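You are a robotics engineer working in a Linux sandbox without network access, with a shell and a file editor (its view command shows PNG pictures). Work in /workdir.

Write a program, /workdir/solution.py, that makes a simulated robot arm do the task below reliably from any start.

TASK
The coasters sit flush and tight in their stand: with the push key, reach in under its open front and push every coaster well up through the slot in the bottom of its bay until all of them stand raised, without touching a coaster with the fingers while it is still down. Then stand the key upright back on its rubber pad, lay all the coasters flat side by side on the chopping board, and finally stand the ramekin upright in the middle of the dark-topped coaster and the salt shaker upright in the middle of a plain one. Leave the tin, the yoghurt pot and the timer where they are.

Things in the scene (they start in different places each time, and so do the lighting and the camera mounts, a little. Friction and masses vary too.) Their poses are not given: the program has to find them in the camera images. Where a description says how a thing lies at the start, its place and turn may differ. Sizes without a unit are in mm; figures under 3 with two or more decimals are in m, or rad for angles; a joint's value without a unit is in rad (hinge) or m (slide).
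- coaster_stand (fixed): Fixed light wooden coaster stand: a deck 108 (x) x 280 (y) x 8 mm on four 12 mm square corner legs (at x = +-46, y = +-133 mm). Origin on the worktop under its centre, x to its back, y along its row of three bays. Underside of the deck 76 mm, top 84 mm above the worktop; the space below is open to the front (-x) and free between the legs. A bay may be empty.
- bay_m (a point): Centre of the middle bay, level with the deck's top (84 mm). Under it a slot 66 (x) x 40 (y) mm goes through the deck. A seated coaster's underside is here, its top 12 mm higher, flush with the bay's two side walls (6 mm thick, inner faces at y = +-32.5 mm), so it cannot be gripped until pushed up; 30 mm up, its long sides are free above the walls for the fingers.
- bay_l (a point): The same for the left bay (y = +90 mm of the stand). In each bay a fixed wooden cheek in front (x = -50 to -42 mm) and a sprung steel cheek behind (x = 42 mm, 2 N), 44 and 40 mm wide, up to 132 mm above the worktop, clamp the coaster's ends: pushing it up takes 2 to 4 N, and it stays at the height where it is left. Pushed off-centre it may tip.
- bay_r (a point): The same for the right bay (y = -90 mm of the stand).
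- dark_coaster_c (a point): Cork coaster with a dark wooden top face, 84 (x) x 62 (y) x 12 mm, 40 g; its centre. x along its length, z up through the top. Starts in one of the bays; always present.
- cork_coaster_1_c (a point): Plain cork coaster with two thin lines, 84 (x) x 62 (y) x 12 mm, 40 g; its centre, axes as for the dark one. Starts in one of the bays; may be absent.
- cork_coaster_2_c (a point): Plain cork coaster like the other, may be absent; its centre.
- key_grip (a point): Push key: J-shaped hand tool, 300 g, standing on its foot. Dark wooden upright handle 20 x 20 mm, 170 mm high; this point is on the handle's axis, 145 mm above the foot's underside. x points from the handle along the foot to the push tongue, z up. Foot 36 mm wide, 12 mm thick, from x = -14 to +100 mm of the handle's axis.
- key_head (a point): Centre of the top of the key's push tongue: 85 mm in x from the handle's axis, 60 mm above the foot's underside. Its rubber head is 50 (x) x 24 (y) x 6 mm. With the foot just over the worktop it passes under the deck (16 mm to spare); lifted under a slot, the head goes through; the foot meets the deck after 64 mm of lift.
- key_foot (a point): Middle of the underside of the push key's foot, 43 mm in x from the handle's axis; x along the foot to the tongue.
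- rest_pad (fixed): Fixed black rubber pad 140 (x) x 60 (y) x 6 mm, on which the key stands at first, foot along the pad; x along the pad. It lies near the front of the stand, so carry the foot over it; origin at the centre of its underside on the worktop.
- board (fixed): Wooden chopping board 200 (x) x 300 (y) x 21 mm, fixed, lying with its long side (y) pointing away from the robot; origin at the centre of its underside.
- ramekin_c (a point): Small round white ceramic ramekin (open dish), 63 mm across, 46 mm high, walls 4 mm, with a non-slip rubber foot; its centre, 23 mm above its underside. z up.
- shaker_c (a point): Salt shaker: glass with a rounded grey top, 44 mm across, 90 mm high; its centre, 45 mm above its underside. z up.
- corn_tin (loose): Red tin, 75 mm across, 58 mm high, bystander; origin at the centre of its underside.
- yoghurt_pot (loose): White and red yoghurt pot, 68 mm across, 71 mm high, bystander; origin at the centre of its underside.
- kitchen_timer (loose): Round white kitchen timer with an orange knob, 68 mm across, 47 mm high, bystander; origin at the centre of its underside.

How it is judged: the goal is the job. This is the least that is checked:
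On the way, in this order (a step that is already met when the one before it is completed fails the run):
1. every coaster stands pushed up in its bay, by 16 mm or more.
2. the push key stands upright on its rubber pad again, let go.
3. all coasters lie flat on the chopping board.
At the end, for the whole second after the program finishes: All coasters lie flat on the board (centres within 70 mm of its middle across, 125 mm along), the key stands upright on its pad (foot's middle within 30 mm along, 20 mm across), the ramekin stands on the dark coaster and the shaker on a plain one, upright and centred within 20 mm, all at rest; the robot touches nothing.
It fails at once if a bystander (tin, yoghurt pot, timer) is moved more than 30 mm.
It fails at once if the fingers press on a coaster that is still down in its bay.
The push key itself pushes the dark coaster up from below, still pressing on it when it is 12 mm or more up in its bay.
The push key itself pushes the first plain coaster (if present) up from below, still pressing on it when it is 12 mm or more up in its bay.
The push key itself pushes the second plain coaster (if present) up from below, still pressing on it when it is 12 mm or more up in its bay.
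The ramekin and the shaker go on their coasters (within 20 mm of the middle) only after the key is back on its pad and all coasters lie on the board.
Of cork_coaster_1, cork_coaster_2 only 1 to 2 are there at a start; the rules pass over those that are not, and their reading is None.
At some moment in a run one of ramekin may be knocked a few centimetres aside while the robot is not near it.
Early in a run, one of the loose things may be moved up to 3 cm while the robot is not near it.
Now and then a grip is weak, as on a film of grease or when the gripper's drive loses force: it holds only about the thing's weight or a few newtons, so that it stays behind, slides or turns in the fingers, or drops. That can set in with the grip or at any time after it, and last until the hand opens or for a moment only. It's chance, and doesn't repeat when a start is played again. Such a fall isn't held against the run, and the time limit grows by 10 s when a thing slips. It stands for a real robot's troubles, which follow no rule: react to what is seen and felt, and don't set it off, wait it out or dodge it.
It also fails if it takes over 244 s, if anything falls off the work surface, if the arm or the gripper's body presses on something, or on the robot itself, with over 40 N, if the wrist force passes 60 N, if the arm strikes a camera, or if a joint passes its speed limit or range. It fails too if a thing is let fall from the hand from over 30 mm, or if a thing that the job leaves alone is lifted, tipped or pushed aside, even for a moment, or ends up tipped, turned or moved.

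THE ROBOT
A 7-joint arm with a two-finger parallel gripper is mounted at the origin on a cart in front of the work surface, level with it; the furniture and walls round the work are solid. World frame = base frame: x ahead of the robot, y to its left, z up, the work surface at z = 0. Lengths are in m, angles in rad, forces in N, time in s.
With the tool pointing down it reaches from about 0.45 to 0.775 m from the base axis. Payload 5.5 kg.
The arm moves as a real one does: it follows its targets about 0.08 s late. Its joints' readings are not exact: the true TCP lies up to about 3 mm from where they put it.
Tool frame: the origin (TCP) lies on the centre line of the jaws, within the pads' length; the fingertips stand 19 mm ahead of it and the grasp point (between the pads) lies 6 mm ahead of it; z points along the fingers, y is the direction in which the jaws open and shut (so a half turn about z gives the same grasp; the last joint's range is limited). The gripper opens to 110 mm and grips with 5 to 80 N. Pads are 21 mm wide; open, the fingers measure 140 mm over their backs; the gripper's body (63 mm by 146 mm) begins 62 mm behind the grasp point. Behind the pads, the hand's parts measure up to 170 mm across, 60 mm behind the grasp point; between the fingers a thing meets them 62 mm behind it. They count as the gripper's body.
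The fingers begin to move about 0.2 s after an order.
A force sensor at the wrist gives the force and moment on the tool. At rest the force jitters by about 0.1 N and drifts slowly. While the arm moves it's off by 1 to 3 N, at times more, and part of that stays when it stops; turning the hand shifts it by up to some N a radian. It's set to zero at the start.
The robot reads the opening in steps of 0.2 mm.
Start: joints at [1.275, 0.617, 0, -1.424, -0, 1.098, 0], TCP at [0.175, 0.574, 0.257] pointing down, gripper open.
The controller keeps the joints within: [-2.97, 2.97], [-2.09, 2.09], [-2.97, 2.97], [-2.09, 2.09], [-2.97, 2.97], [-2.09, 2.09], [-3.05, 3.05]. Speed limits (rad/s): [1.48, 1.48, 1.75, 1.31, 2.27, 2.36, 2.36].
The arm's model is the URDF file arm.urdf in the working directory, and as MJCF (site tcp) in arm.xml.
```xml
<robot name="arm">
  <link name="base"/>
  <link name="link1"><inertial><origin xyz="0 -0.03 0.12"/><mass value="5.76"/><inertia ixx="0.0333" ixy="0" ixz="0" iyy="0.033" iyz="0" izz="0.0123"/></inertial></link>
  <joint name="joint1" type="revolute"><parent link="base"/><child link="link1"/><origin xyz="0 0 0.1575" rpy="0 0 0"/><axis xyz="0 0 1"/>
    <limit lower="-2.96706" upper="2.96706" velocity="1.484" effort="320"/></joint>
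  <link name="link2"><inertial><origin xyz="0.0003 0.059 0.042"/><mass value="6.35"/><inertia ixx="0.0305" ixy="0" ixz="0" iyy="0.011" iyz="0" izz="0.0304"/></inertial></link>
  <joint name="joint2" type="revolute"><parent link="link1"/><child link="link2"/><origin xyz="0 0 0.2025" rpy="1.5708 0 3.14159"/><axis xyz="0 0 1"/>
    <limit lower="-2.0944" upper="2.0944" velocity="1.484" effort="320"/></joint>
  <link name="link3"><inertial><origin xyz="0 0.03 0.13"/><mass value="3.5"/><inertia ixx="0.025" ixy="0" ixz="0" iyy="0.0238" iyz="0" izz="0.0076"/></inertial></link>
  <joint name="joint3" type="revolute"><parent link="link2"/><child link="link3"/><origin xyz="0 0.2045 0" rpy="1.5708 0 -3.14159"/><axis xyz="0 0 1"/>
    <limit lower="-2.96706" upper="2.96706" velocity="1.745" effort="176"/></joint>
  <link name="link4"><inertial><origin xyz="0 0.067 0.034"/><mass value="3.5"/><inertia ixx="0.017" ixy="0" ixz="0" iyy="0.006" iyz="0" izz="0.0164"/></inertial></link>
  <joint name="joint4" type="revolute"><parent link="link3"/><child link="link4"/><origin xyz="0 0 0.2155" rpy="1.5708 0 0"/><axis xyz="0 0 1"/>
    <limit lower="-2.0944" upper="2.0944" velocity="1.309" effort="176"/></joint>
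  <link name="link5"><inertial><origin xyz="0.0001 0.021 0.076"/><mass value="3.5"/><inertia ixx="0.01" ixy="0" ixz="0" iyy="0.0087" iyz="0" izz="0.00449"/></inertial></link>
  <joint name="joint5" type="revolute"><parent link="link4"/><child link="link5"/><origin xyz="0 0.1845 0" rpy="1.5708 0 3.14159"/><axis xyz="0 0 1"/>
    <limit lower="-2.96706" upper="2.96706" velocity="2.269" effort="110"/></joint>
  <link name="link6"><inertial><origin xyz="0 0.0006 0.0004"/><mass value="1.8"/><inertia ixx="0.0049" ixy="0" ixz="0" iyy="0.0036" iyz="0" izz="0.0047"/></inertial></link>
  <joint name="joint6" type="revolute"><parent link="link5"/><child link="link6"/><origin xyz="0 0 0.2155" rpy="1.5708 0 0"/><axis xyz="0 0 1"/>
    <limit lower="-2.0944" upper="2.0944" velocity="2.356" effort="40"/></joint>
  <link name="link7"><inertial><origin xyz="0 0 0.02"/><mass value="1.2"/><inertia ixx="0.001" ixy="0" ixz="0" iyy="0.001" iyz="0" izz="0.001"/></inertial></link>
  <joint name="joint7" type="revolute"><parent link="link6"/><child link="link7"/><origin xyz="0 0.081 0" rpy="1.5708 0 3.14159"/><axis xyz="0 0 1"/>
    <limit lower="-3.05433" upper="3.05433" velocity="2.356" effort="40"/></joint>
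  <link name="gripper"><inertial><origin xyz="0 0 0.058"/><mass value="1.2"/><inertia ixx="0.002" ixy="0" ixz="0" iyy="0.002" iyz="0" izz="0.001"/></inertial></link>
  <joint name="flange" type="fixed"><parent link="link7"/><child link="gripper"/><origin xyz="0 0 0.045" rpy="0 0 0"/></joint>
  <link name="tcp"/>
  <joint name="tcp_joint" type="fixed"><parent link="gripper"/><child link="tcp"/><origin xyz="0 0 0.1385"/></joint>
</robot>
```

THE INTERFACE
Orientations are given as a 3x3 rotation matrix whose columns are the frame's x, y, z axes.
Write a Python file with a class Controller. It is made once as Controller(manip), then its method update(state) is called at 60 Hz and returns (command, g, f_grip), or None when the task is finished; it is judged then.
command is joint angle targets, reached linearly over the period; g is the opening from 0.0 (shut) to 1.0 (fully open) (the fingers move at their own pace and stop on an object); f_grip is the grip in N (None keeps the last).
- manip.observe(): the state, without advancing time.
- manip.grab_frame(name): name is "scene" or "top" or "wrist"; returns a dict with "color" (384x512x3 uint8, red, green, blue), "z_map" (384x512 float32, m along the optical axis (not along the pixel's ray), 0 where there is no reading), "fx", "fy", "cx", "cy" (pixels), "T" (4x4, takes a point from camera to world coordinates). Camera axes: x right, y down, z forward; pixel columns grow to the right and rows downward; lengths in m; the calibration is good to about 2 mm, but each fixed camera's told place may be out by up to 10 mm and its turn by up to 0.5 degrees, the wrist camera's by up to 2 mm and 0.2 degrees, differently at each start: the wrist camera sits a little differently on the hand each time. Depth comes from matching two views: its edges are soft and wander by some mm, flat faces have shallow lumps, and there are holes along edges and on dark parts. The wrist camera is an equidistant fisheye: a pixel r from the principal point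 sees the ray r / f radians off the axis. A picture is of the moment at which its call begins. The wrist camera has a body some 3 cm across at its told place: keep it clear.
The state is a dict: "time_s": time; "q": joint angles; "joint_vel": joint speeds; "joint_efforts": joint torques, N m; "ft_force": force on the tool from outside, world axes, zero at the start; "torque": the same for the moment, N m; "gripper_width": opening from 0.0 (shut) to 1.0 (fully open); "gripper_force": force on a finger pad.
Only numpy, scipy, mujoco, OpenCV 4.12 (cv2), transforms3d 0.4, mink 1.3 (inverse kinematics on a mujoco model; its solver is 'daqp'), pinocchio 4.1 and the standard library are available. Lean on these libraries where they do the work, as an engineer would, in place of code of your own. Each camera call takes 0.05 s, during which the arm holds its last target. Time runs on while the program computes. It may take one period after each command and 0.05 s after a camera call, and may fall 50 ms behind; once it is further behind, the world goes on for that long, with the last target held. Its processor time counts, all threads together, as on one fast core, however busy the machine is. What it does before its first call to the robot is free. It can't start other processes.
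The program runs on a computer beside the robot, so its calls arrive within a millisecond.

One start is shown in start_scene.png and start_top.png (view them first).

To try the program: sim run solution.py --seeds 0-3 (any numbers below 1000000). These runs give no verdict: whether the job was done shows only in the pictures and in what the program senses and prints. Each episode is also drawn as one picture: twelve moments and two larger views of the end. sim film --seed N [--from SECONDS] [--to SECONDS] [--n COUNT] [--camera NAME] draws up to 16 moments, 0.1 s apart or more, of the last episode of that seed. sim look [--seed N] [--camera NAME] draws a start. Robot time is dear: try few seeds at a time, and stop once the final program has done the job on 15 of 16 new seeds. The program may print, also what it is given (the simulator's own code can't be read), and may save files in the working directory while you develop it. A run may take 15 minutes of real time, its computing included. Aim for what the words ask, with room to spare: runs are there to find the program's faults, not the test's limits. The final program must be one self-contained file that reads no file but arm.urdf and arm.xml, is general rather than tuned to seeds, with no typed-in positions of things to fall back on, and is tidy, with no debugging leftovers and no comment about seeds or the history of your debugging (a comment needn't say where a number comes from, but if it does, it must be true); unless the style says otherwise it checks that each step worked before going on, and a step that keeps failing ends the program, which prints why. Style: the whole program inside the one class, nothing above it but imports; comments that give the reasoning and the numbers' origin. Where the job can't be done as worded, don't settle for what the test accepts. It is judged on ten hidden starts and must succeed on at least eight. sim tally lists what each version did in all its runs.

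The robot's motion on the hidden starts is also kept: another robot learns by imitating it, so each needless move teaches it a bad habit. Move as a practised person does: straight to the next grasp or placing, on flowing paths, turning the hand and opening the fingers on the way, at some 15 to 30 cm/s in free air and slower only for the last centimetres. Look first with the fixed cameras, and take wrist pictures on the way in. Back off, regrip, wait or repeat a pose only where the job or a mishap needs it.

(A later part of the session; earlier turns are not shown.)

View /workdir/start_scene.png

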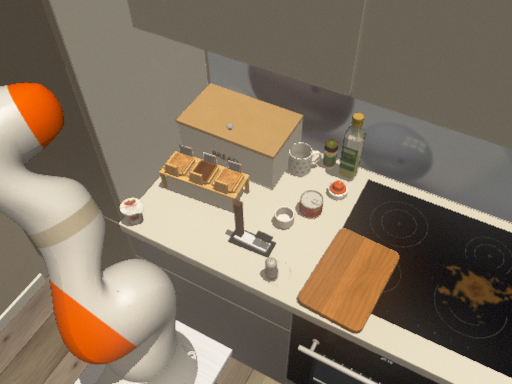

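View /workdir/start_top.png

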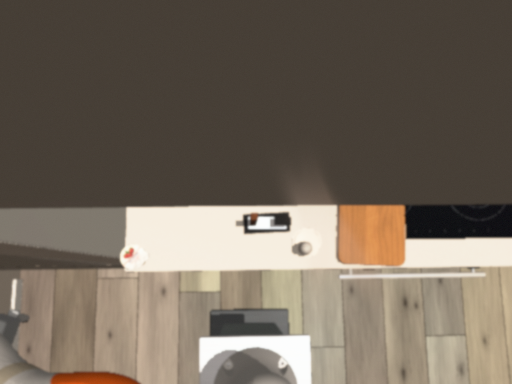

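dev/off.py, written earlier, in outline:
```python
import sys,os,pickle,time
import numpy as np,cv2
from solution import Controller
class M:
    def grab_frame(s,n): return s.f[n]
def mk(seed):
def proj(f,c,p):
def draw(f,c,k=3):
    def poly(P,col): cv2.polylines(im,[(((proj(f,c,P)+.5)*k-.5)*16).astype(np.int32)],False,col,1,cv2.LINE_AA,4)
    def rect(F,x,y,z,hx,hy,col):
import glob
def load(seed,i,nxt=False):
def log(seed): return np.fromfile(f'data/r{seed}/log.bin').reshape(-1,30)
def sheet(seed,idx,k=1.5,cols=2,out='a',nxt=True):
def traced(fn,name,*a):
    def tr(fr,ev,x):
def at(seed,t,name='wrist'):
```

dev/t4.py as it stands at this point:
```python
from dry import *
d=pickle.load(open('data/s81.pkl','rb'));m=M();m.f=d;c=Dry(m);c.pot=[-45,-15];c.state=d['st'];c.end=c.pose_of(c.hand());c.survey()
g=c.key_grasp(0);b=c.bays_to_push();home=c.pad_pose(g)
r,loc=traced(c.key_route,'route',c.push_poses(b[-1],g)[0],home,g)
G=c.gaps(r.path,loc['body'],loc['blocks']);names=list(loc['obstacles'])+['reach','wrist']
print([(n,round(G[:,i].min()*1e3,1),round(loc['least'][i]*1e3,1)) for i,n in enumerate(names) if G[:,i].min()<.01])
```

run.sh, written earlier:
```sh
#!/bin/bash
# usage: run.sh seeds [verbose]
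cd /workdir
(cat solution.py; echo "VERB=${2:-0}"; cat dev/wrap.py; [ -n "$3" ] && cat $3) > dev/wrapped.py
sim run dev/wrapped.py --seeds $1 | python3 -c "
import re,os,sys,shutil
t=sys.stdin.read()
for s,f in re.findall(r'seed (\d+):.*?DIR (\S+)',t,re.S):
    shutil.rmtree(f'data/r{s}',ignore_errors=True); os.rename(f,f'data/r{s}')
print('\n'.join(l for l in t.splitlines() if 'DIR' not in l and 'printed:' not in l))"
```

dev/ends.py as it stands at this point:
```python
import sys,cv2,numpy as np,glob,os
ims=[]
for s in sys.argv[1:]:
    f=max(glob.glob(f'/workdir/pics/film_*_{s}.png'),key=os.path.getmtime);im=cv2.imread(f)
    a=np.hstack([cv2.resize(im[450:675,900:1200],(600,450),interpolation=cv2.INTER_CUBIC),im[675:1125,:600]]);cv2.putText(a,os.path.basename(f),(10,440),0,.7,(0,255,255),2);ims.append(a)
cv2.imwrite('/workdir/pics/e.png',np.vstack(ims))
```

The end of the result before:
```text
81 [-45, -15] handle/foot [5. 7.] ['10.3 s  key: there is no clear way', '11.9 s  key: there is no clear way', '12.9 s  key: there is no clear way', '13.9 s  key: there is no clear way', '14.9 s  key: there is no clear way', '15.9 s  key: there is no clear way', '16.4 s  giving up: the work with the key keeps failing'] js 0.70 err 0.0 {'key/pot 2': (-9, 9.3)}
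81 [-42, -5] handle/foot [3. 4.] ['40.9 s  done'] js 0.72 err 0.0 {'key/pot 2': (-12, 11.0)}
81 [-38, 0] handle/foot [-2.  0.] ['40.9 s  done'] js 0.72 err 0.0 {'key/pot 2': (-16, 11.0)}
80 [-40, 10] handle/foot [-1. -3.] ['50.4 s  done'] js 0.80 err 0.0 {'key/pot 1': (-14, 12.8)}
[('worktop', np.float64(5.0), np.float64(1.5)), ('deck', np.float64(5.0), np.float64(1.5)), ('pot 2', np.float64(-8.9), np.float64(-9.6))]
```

```bash
cd /workdir && awk 'length>120{print FILENAME":"FNR": "length}' solution.py; md5sum solution.py; cat > dev/ends.py <<'E'
import sys,cv2,numpy as np,glob,os,subprocess,re
ims=[]
for s in sys.argv[1:]:
    f=max(glob.glob(f'/workdir/pics/film_*_{s}.png'),key=os.path.getmtime);im=cv2.imread(f)
    o=subprocess.run(f'sim film --seed {s} --from 0 --to 300 --n 2 --camera scene',shell=True,capture_output=True,text=True,cwd='/workdir').stdout
    p=cv2.imread(re.search(r'(/\S+\.png)',o)[1]);up=lambda a:cv2.resize(a,(640,450),interpolation=cv2.INTER_CUBIC)
    a=np.hstack([up(p[140:400,110:480]),up(p[140:400,710:1080]),im[675:1125,:600]]);cv2.putText(a,s,(10,440),0,.9,(0,255,255),2);ims.append(a)
cv2.imwrite('/workdir/pics/e.png',np.vstack(ims))
E
sim run solution.py --seeds 3000-3003; python3 dev/ends.py 3000 3001 3002 3003
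```

View /workdir/pics/e.png

```text
c826d9a661b63939d90086f3d8666c37  solution.py
seed 3000: ran (55.92 s, 0.45 s of it while the program computed)
  peaks (forces smoothed over 0.04 s; joint_speed as a share of its limit): {'wrist_N': 4.95, 'joint_speed': 0.61}
  printed:
       8.1 s  dark coaster of the right bay is up by 32 mm
      10.4 s  plain coaster of the middle bay is up by 31 mm
      12.7 s  plain coaster of the left bay is up by 31 mm
      16.9 s  key is back on its pad
      23.5 s  dark coaster of the right bay lies on the board
      31.6 s  plain coaster of the middle bay lies on the board
      36.0 s  lay the plain coaster of the left bay: it has slipped out of the fingers
      42.8 s  plain coaster of the left bay lies on the board
      48.1 s  ramekin stands on the dark coaster of the right bay
      54.4 s  shaker stands on the plain coaster of the middle bay
      54.6 s  done
seed 3001: ran (72.58 s, 0.28 s of it while the program computed)
  peaks (forces smoothed over 0.04 s; joint_speed as a share of its limit): {'wrist_N': 5.33, 'joint_speed': 0.68}
  printed:
       7.1 s  dark coaster of the right bay is up by 32 mm
       9.4 s  plain coaster of the middle bay is up by 31 mm
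      11.7 s  plain coaster of the left bay is up by 31 mm
      15.2 s  key is back on its pad
      21.2 s  dark coaster of the right bay lies on the board
      28.3 s  plain coaster of the middle bay lies on the board
      36.0 s  plain coaster of the left bay lies on the board
      41.2 s  ramekin stands on the dark coaster of the right bay
      43.4 s  the ramekin has been knocked 115 mm aside
      50.5 s  ramekin stands aside
      55.5 s  dark coaster of the right bay lies on the board
      59.7 s  plain coaster of the left bay lies on the board
      64.9 s  ramekin stands on the dark coaster of the right bay
      71.1 s  shaker stands on the plain coaster of the left bay
      71.3 s  done
seed 3002: ran (42.45 s, 0.25 s of it while the program computed)
  peaks (forces smoothed over 0.04 s; joint_speed as a share of its limit): {'wrist_N': 11.98, 'joint_speed': 0.69}
  printed:
       7.0 s  plain coaster of the middle bay is up by 31 mm
       9.3 s  dark coaster of the right bay is up by 32 mm
      12.5 s  key is back on its pad
      18.6 s  dark coaster of the right bay lies on the board
      25.5 s  plain coaster of the middle bay lies on the board
      31.2 s  ramekin stands on the dark coaster of the right bay
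      33.3 s  the ramekin has been knocked 92 mm aside
      41.0 s  shaker stands on the plain coaster of the middle bay
      41.1 s  done
seed 3003: ran (49.32 s, 0.25 s of it while the program computed)
  peaks (forces smoothed over 0.04 s; joint_speed as a share of its limit): {'wrist_N': 11.87, 'joint_speed': 0.72}
  printed:
       6.5 s  dark coaster of the left bay is up by 32 mm
       8.8 s  plain coaster of the middle bay is up by 31 mm
      11.9 s  key is back on its pad
      14.1 s  the ramekin has moved by 46 mm
      18.2 s  plain coaster of the middle bay lies on the board
      25.7 s  dark coaster of the left bay lies on the board
      31.1 s  set the ramekin: it does not stand in the middle of its coaster
      37.0 s  dark coaster of the left bay lies on the board
      41.6 s  ramekin stands on the dark coaster of the left bay
      47.8 s  shaker stands on the plain coaster of the middle bay
      48.0 s  done
seed 3000 drawn, picture: /workdir/pics/film_130_3000.png
seed 3001 drawn, picture: /workdir/pics/film_130_3001.png
seed 3002 drawn, picture: /workdir/pics/film_130_3002.png
seed 3003 drawn, picture: /workdir/pics/film_130_3003.png
4 run
```

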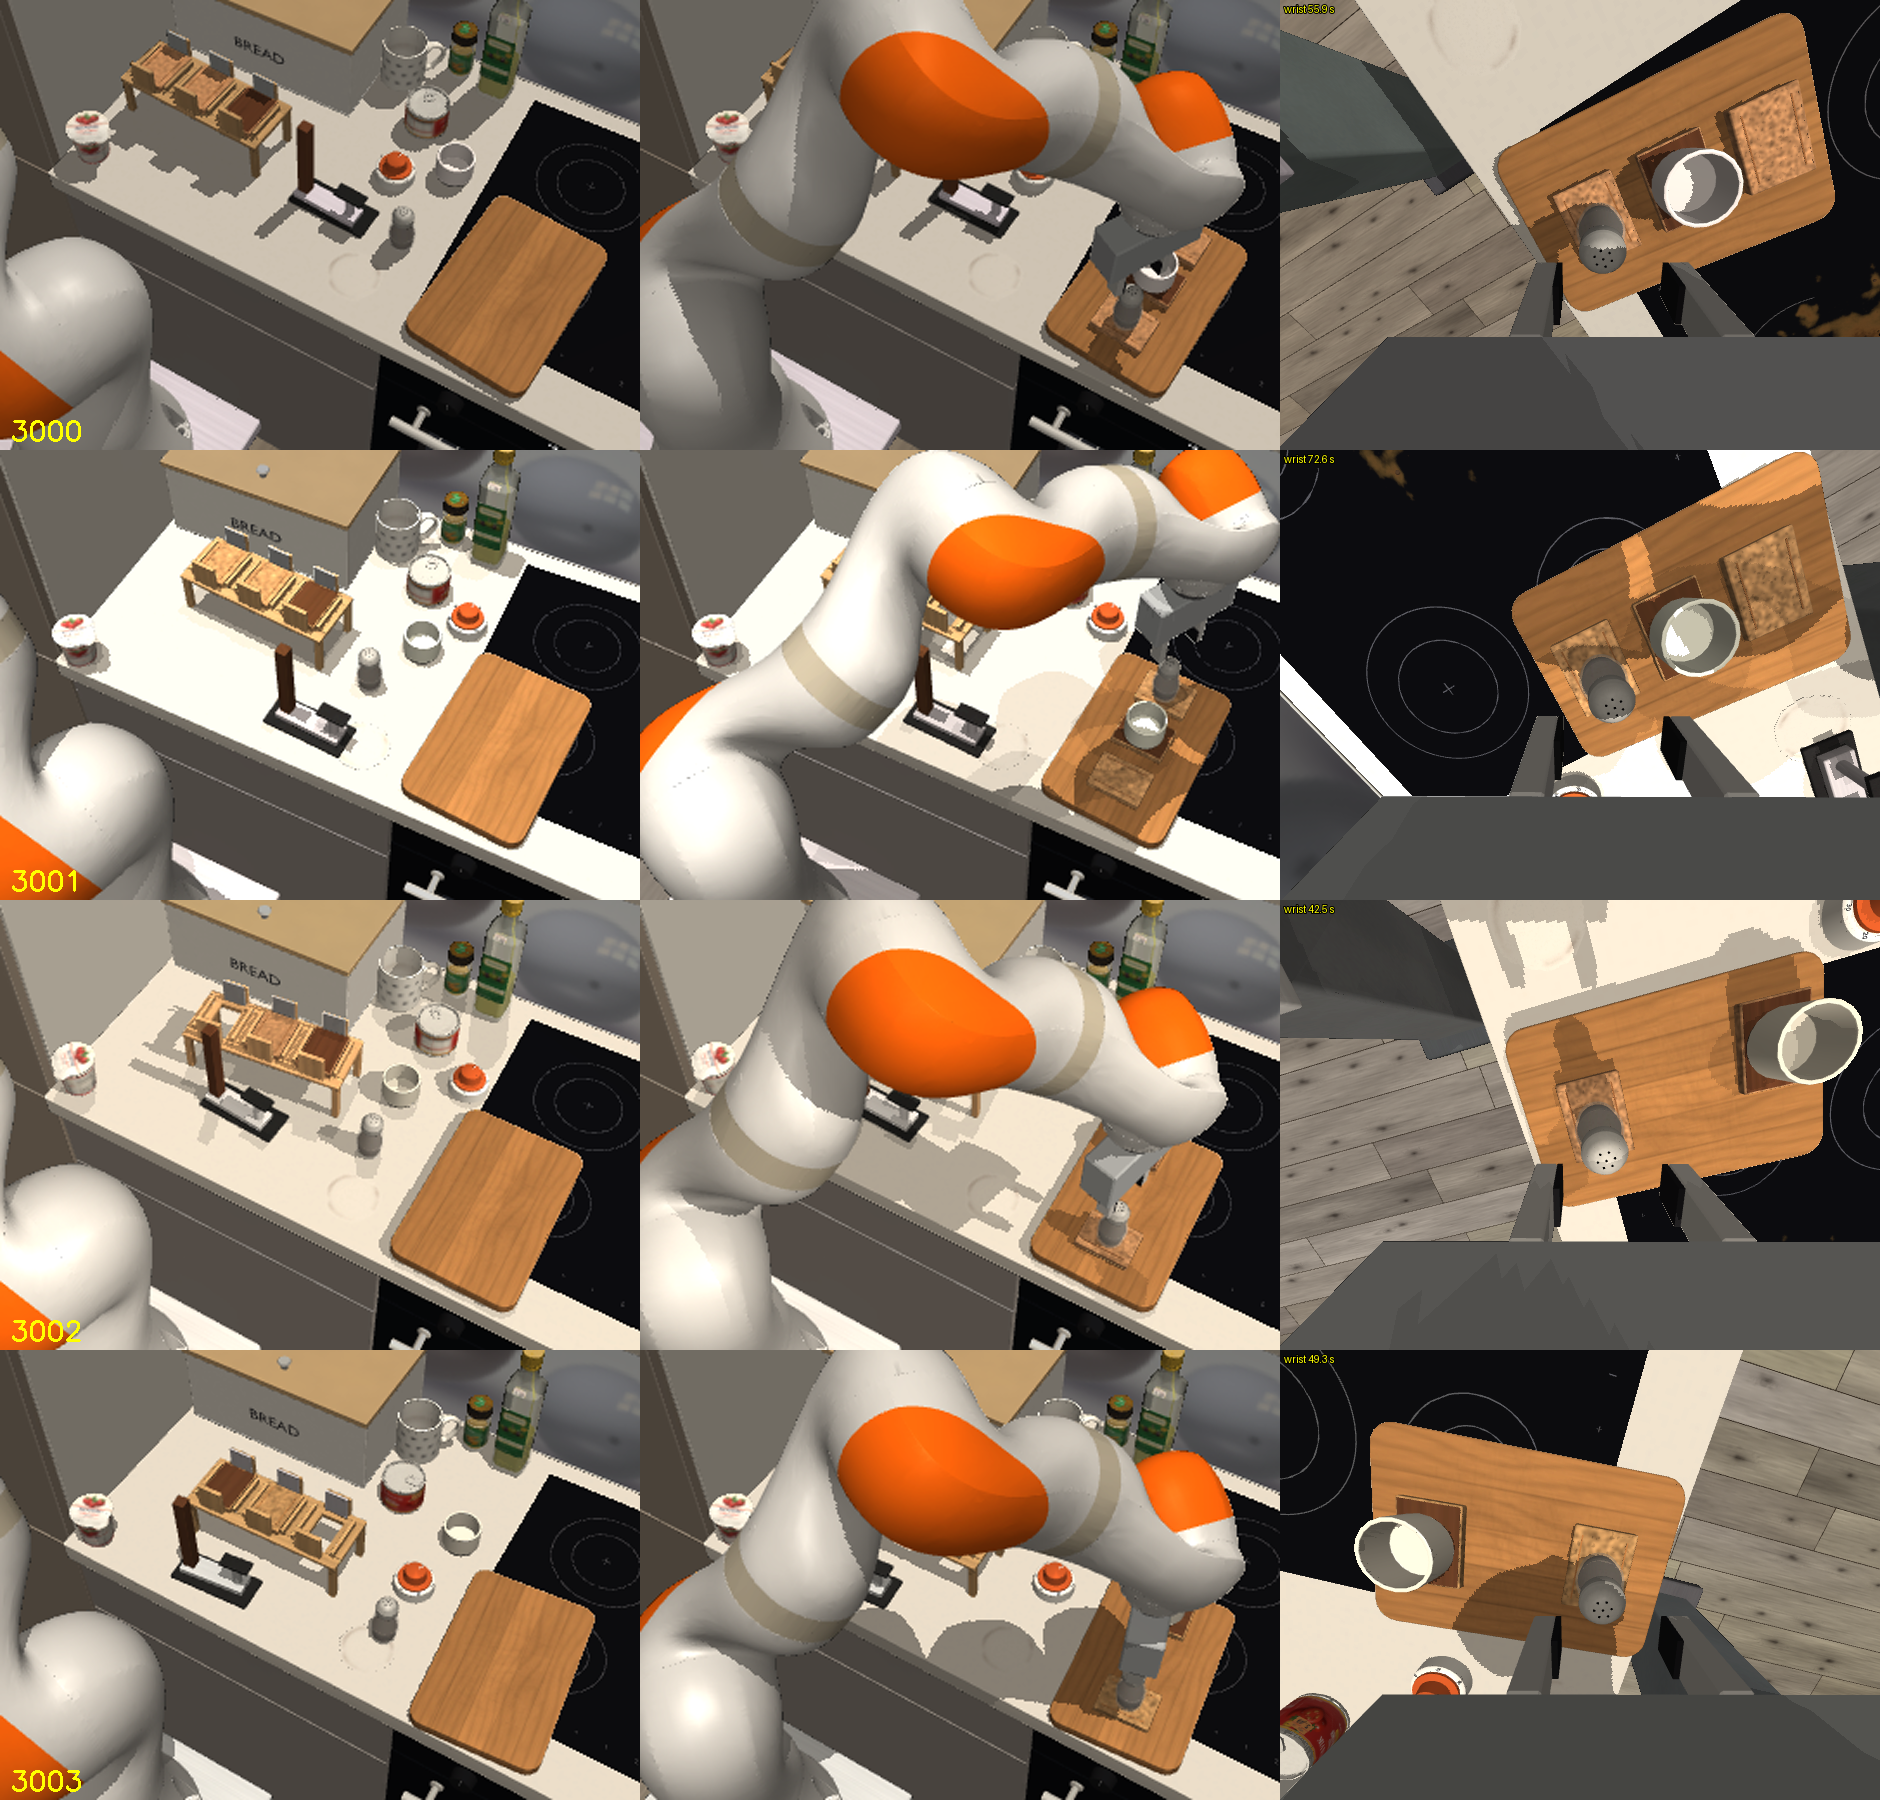

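```bash
cd /workdir && sim film --seed 3003 --from 27.4 --to 31.2 --n 16 --camera wrist
```

```text
picture: /workdir/pics/part_13_3003.png
```

View /workdir/pics/part_13_3003.png

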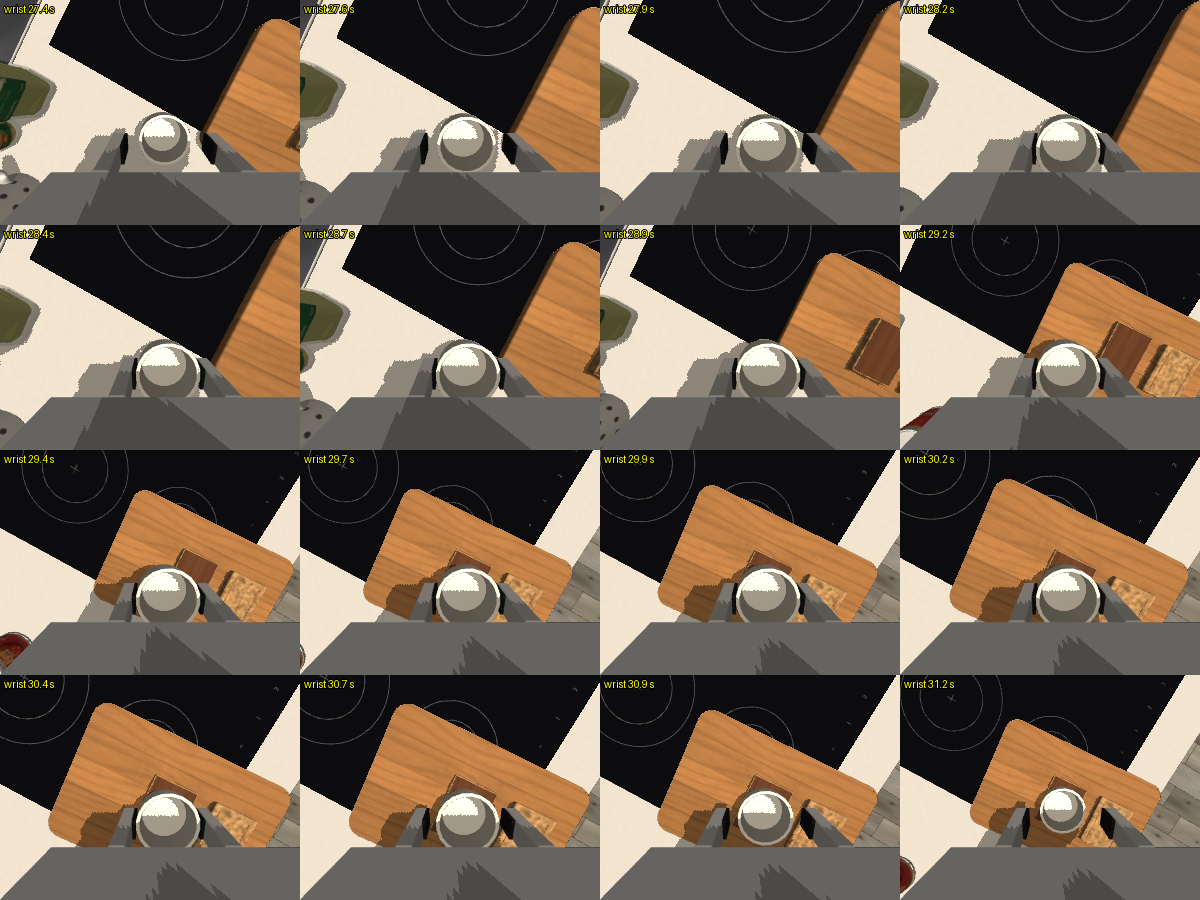

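```bash
cd /workdir && sim film --seed 3003 --from 31.2 --to 39 --n 16 --camera wrist; dev/run.sh 3003 1 | grep -v -E "inhand|  stand \[|key True"
```

View /workdir/pics/part_14_3003.png

```text
picture: /workdir/pics/part_14_3003.png
seed 3003: ran (49.3 s, 0.22 s of it while the program computed)
  peaks (forces smoothed over 0.04 s; joint_speed as a share of its limit): {'wrist_N': 11.31, 'joint_speed': 0.72}
       6.5 s  dark coaster of the left bay is up by 32 mm
       8.8 s  plain coaster of the middle bay is up by 31 mm
      11.9 s  key is back on its pad
      13.2 s     coaster True [522.4  70.  123.4   1.5   0.3   0.2]
      14.0 s  the ramekin has moved by 44 mm
      18.2 s     coaster True [ 415.5 -361.3   28.   -85.5    0.     0. ]
      18.2 s  plain coaster of the middle bay lies on the board
      20.6 s     coaster True [520.6 159.8 123.9   1.8   0.2  -0.1]
      25.7 s     coaster True [ 502.9 -355.1   28.7  -85.5    0.     0. ]
      25.7 s  dark coaster of the left bay lies on the board
      26.9 s     ramekin True [ 688.6 -237.3    1.5    0.     0.     0. ]
      31.0 s     ramekin True [ 502.9 -355.1   34.     0.     0.     0. ]
      31.0 s     coaster True [ 510.1 -439.6    9.4 -175.3   -0.9  -19.9]
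      31.0 s  set the ramekin: it does not stand in the middle of its coaster
      32.1 s     coaster True [ 501.5 -353.6   29.1   95.     0.     0. ]
      33.5 s     coaster True [ 503.9 -354.2   29.1   93.     0.     0. ]
      37.0 s     coaster True [ 582.6 -346.2   29.2   94.5    0.     0. ]
      37.0 s  dark coaster of the left bay lies on the board
      37.7 s     ramekin True [ 579.4 -347.3   34.9    0.     0.     0. ]
      38.3 s     ramekin True [ 579.8 -351.1   34.6    0.     0.     0. ]
      41.6 s     ramekin True [ 581.8 -344.8   34.8    0.     0.     0. ]
      41.6 s     coaster True [ 582.1 -348.4   29.    94.5    0.     0. ]
      41.6 s  ramekin stands on the dark coaster of the left bay
      42.8 s     shaker True [ 457.  -170.9    0.8    0.     0.     0. ]
      45.9 s     ramekin True [ 582.2 -343.3   34.2    0.     0.     0. ]
      47.8 s     shaker True [ 415.9 -360.8   33.9    0.     0.     0. ]
      47.8 s     ramekin True [ 581.9 -343.3   34.2    0.     0.     0. ]
      47.8 s     coaster True [ 414.7 -359.5   28.   -83.5    0.     0. ]
      47.8 s  shaker stands on the plain coaster of the middle bay
      48.0 s  done
seed 3003 drawn, picture: /workdir/pics/film_131_3003.png
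1 run
```

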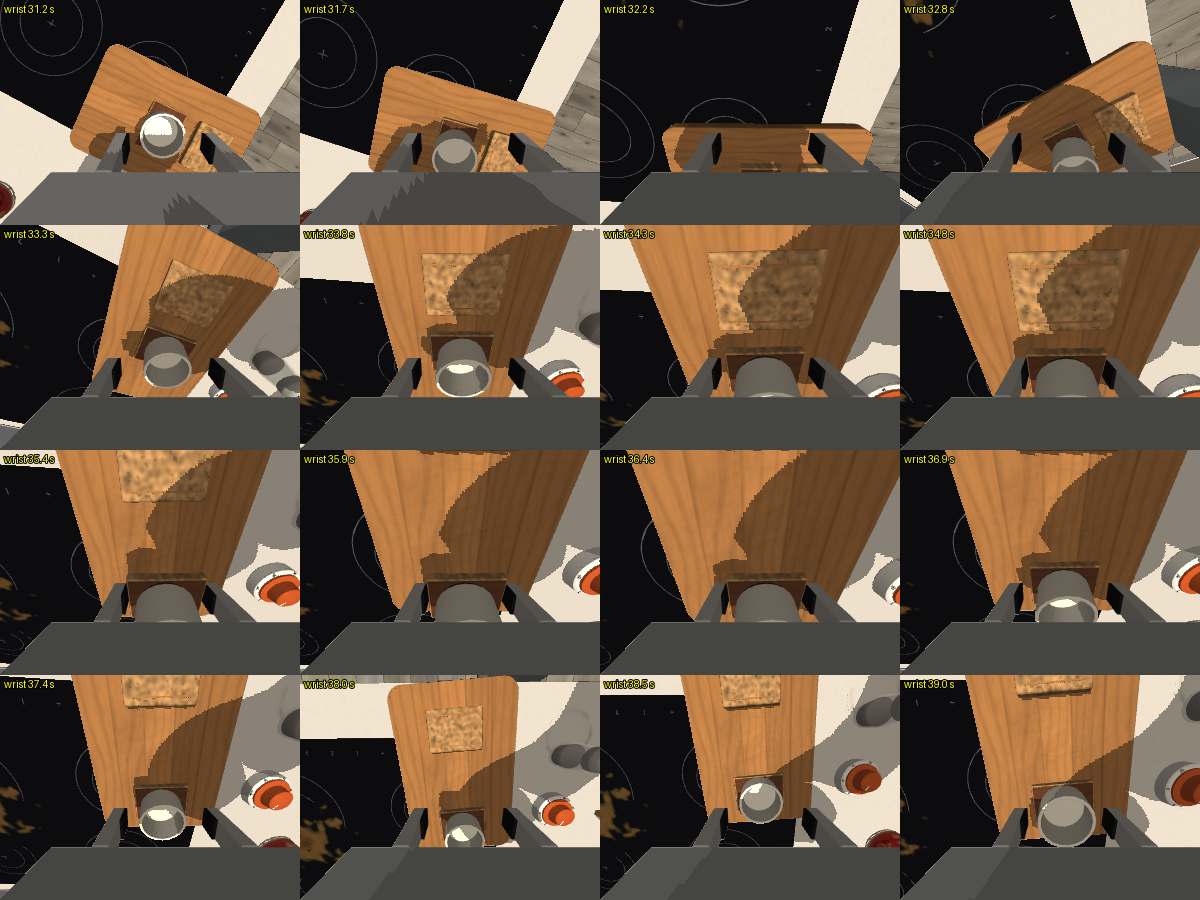

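```bash
cd /workdir && cat > dev/t4.py <<'E'
from off import *
c,f=load(3003,at(3003,31.0));v=c.look('wrist');co=[x for x in c.coasters if x.dark][0]
c.find_thing(v,c.things['ramekin'])
r,l=traced(c.find_coaster,'find_coaster',v,co);print(r,l['plane'],l['middle'],l['own'].sum(),l['split'],[x.tint for x in c.coasters],np.mean(l['evidence'][l['covered']]==1),np.mean(l['evidence'][l['covered']]==-1))
im=draw(f,c,3);P=l['loose'].points[l['own']];print(np.percentile(P[:,2],[5,25,50,75,95]))
for q,p in zip(proj(f,c,P),P): cv2.circle(im,(int(q[0]*3+1),int(q[1]*3+1)),2,(0,255,0) if abs(p[2]-.034)<.004 else (0,0,255),-1)
cv2.imwrite('pics/a.png',im)
E
cd dev && python3 t4.py
```

View /workdir/pics/a.png

```text
True [-0.0432  0.36   -0.0003] [ 0.514  -0.3885  0.0343] 726 0.69277287 [np.float32(0.7522124), np.float32(0.6333333)] 0.6263736263736264 0.0
[0.0065 0.0068 0.0075 0.0343 0.0347]
```

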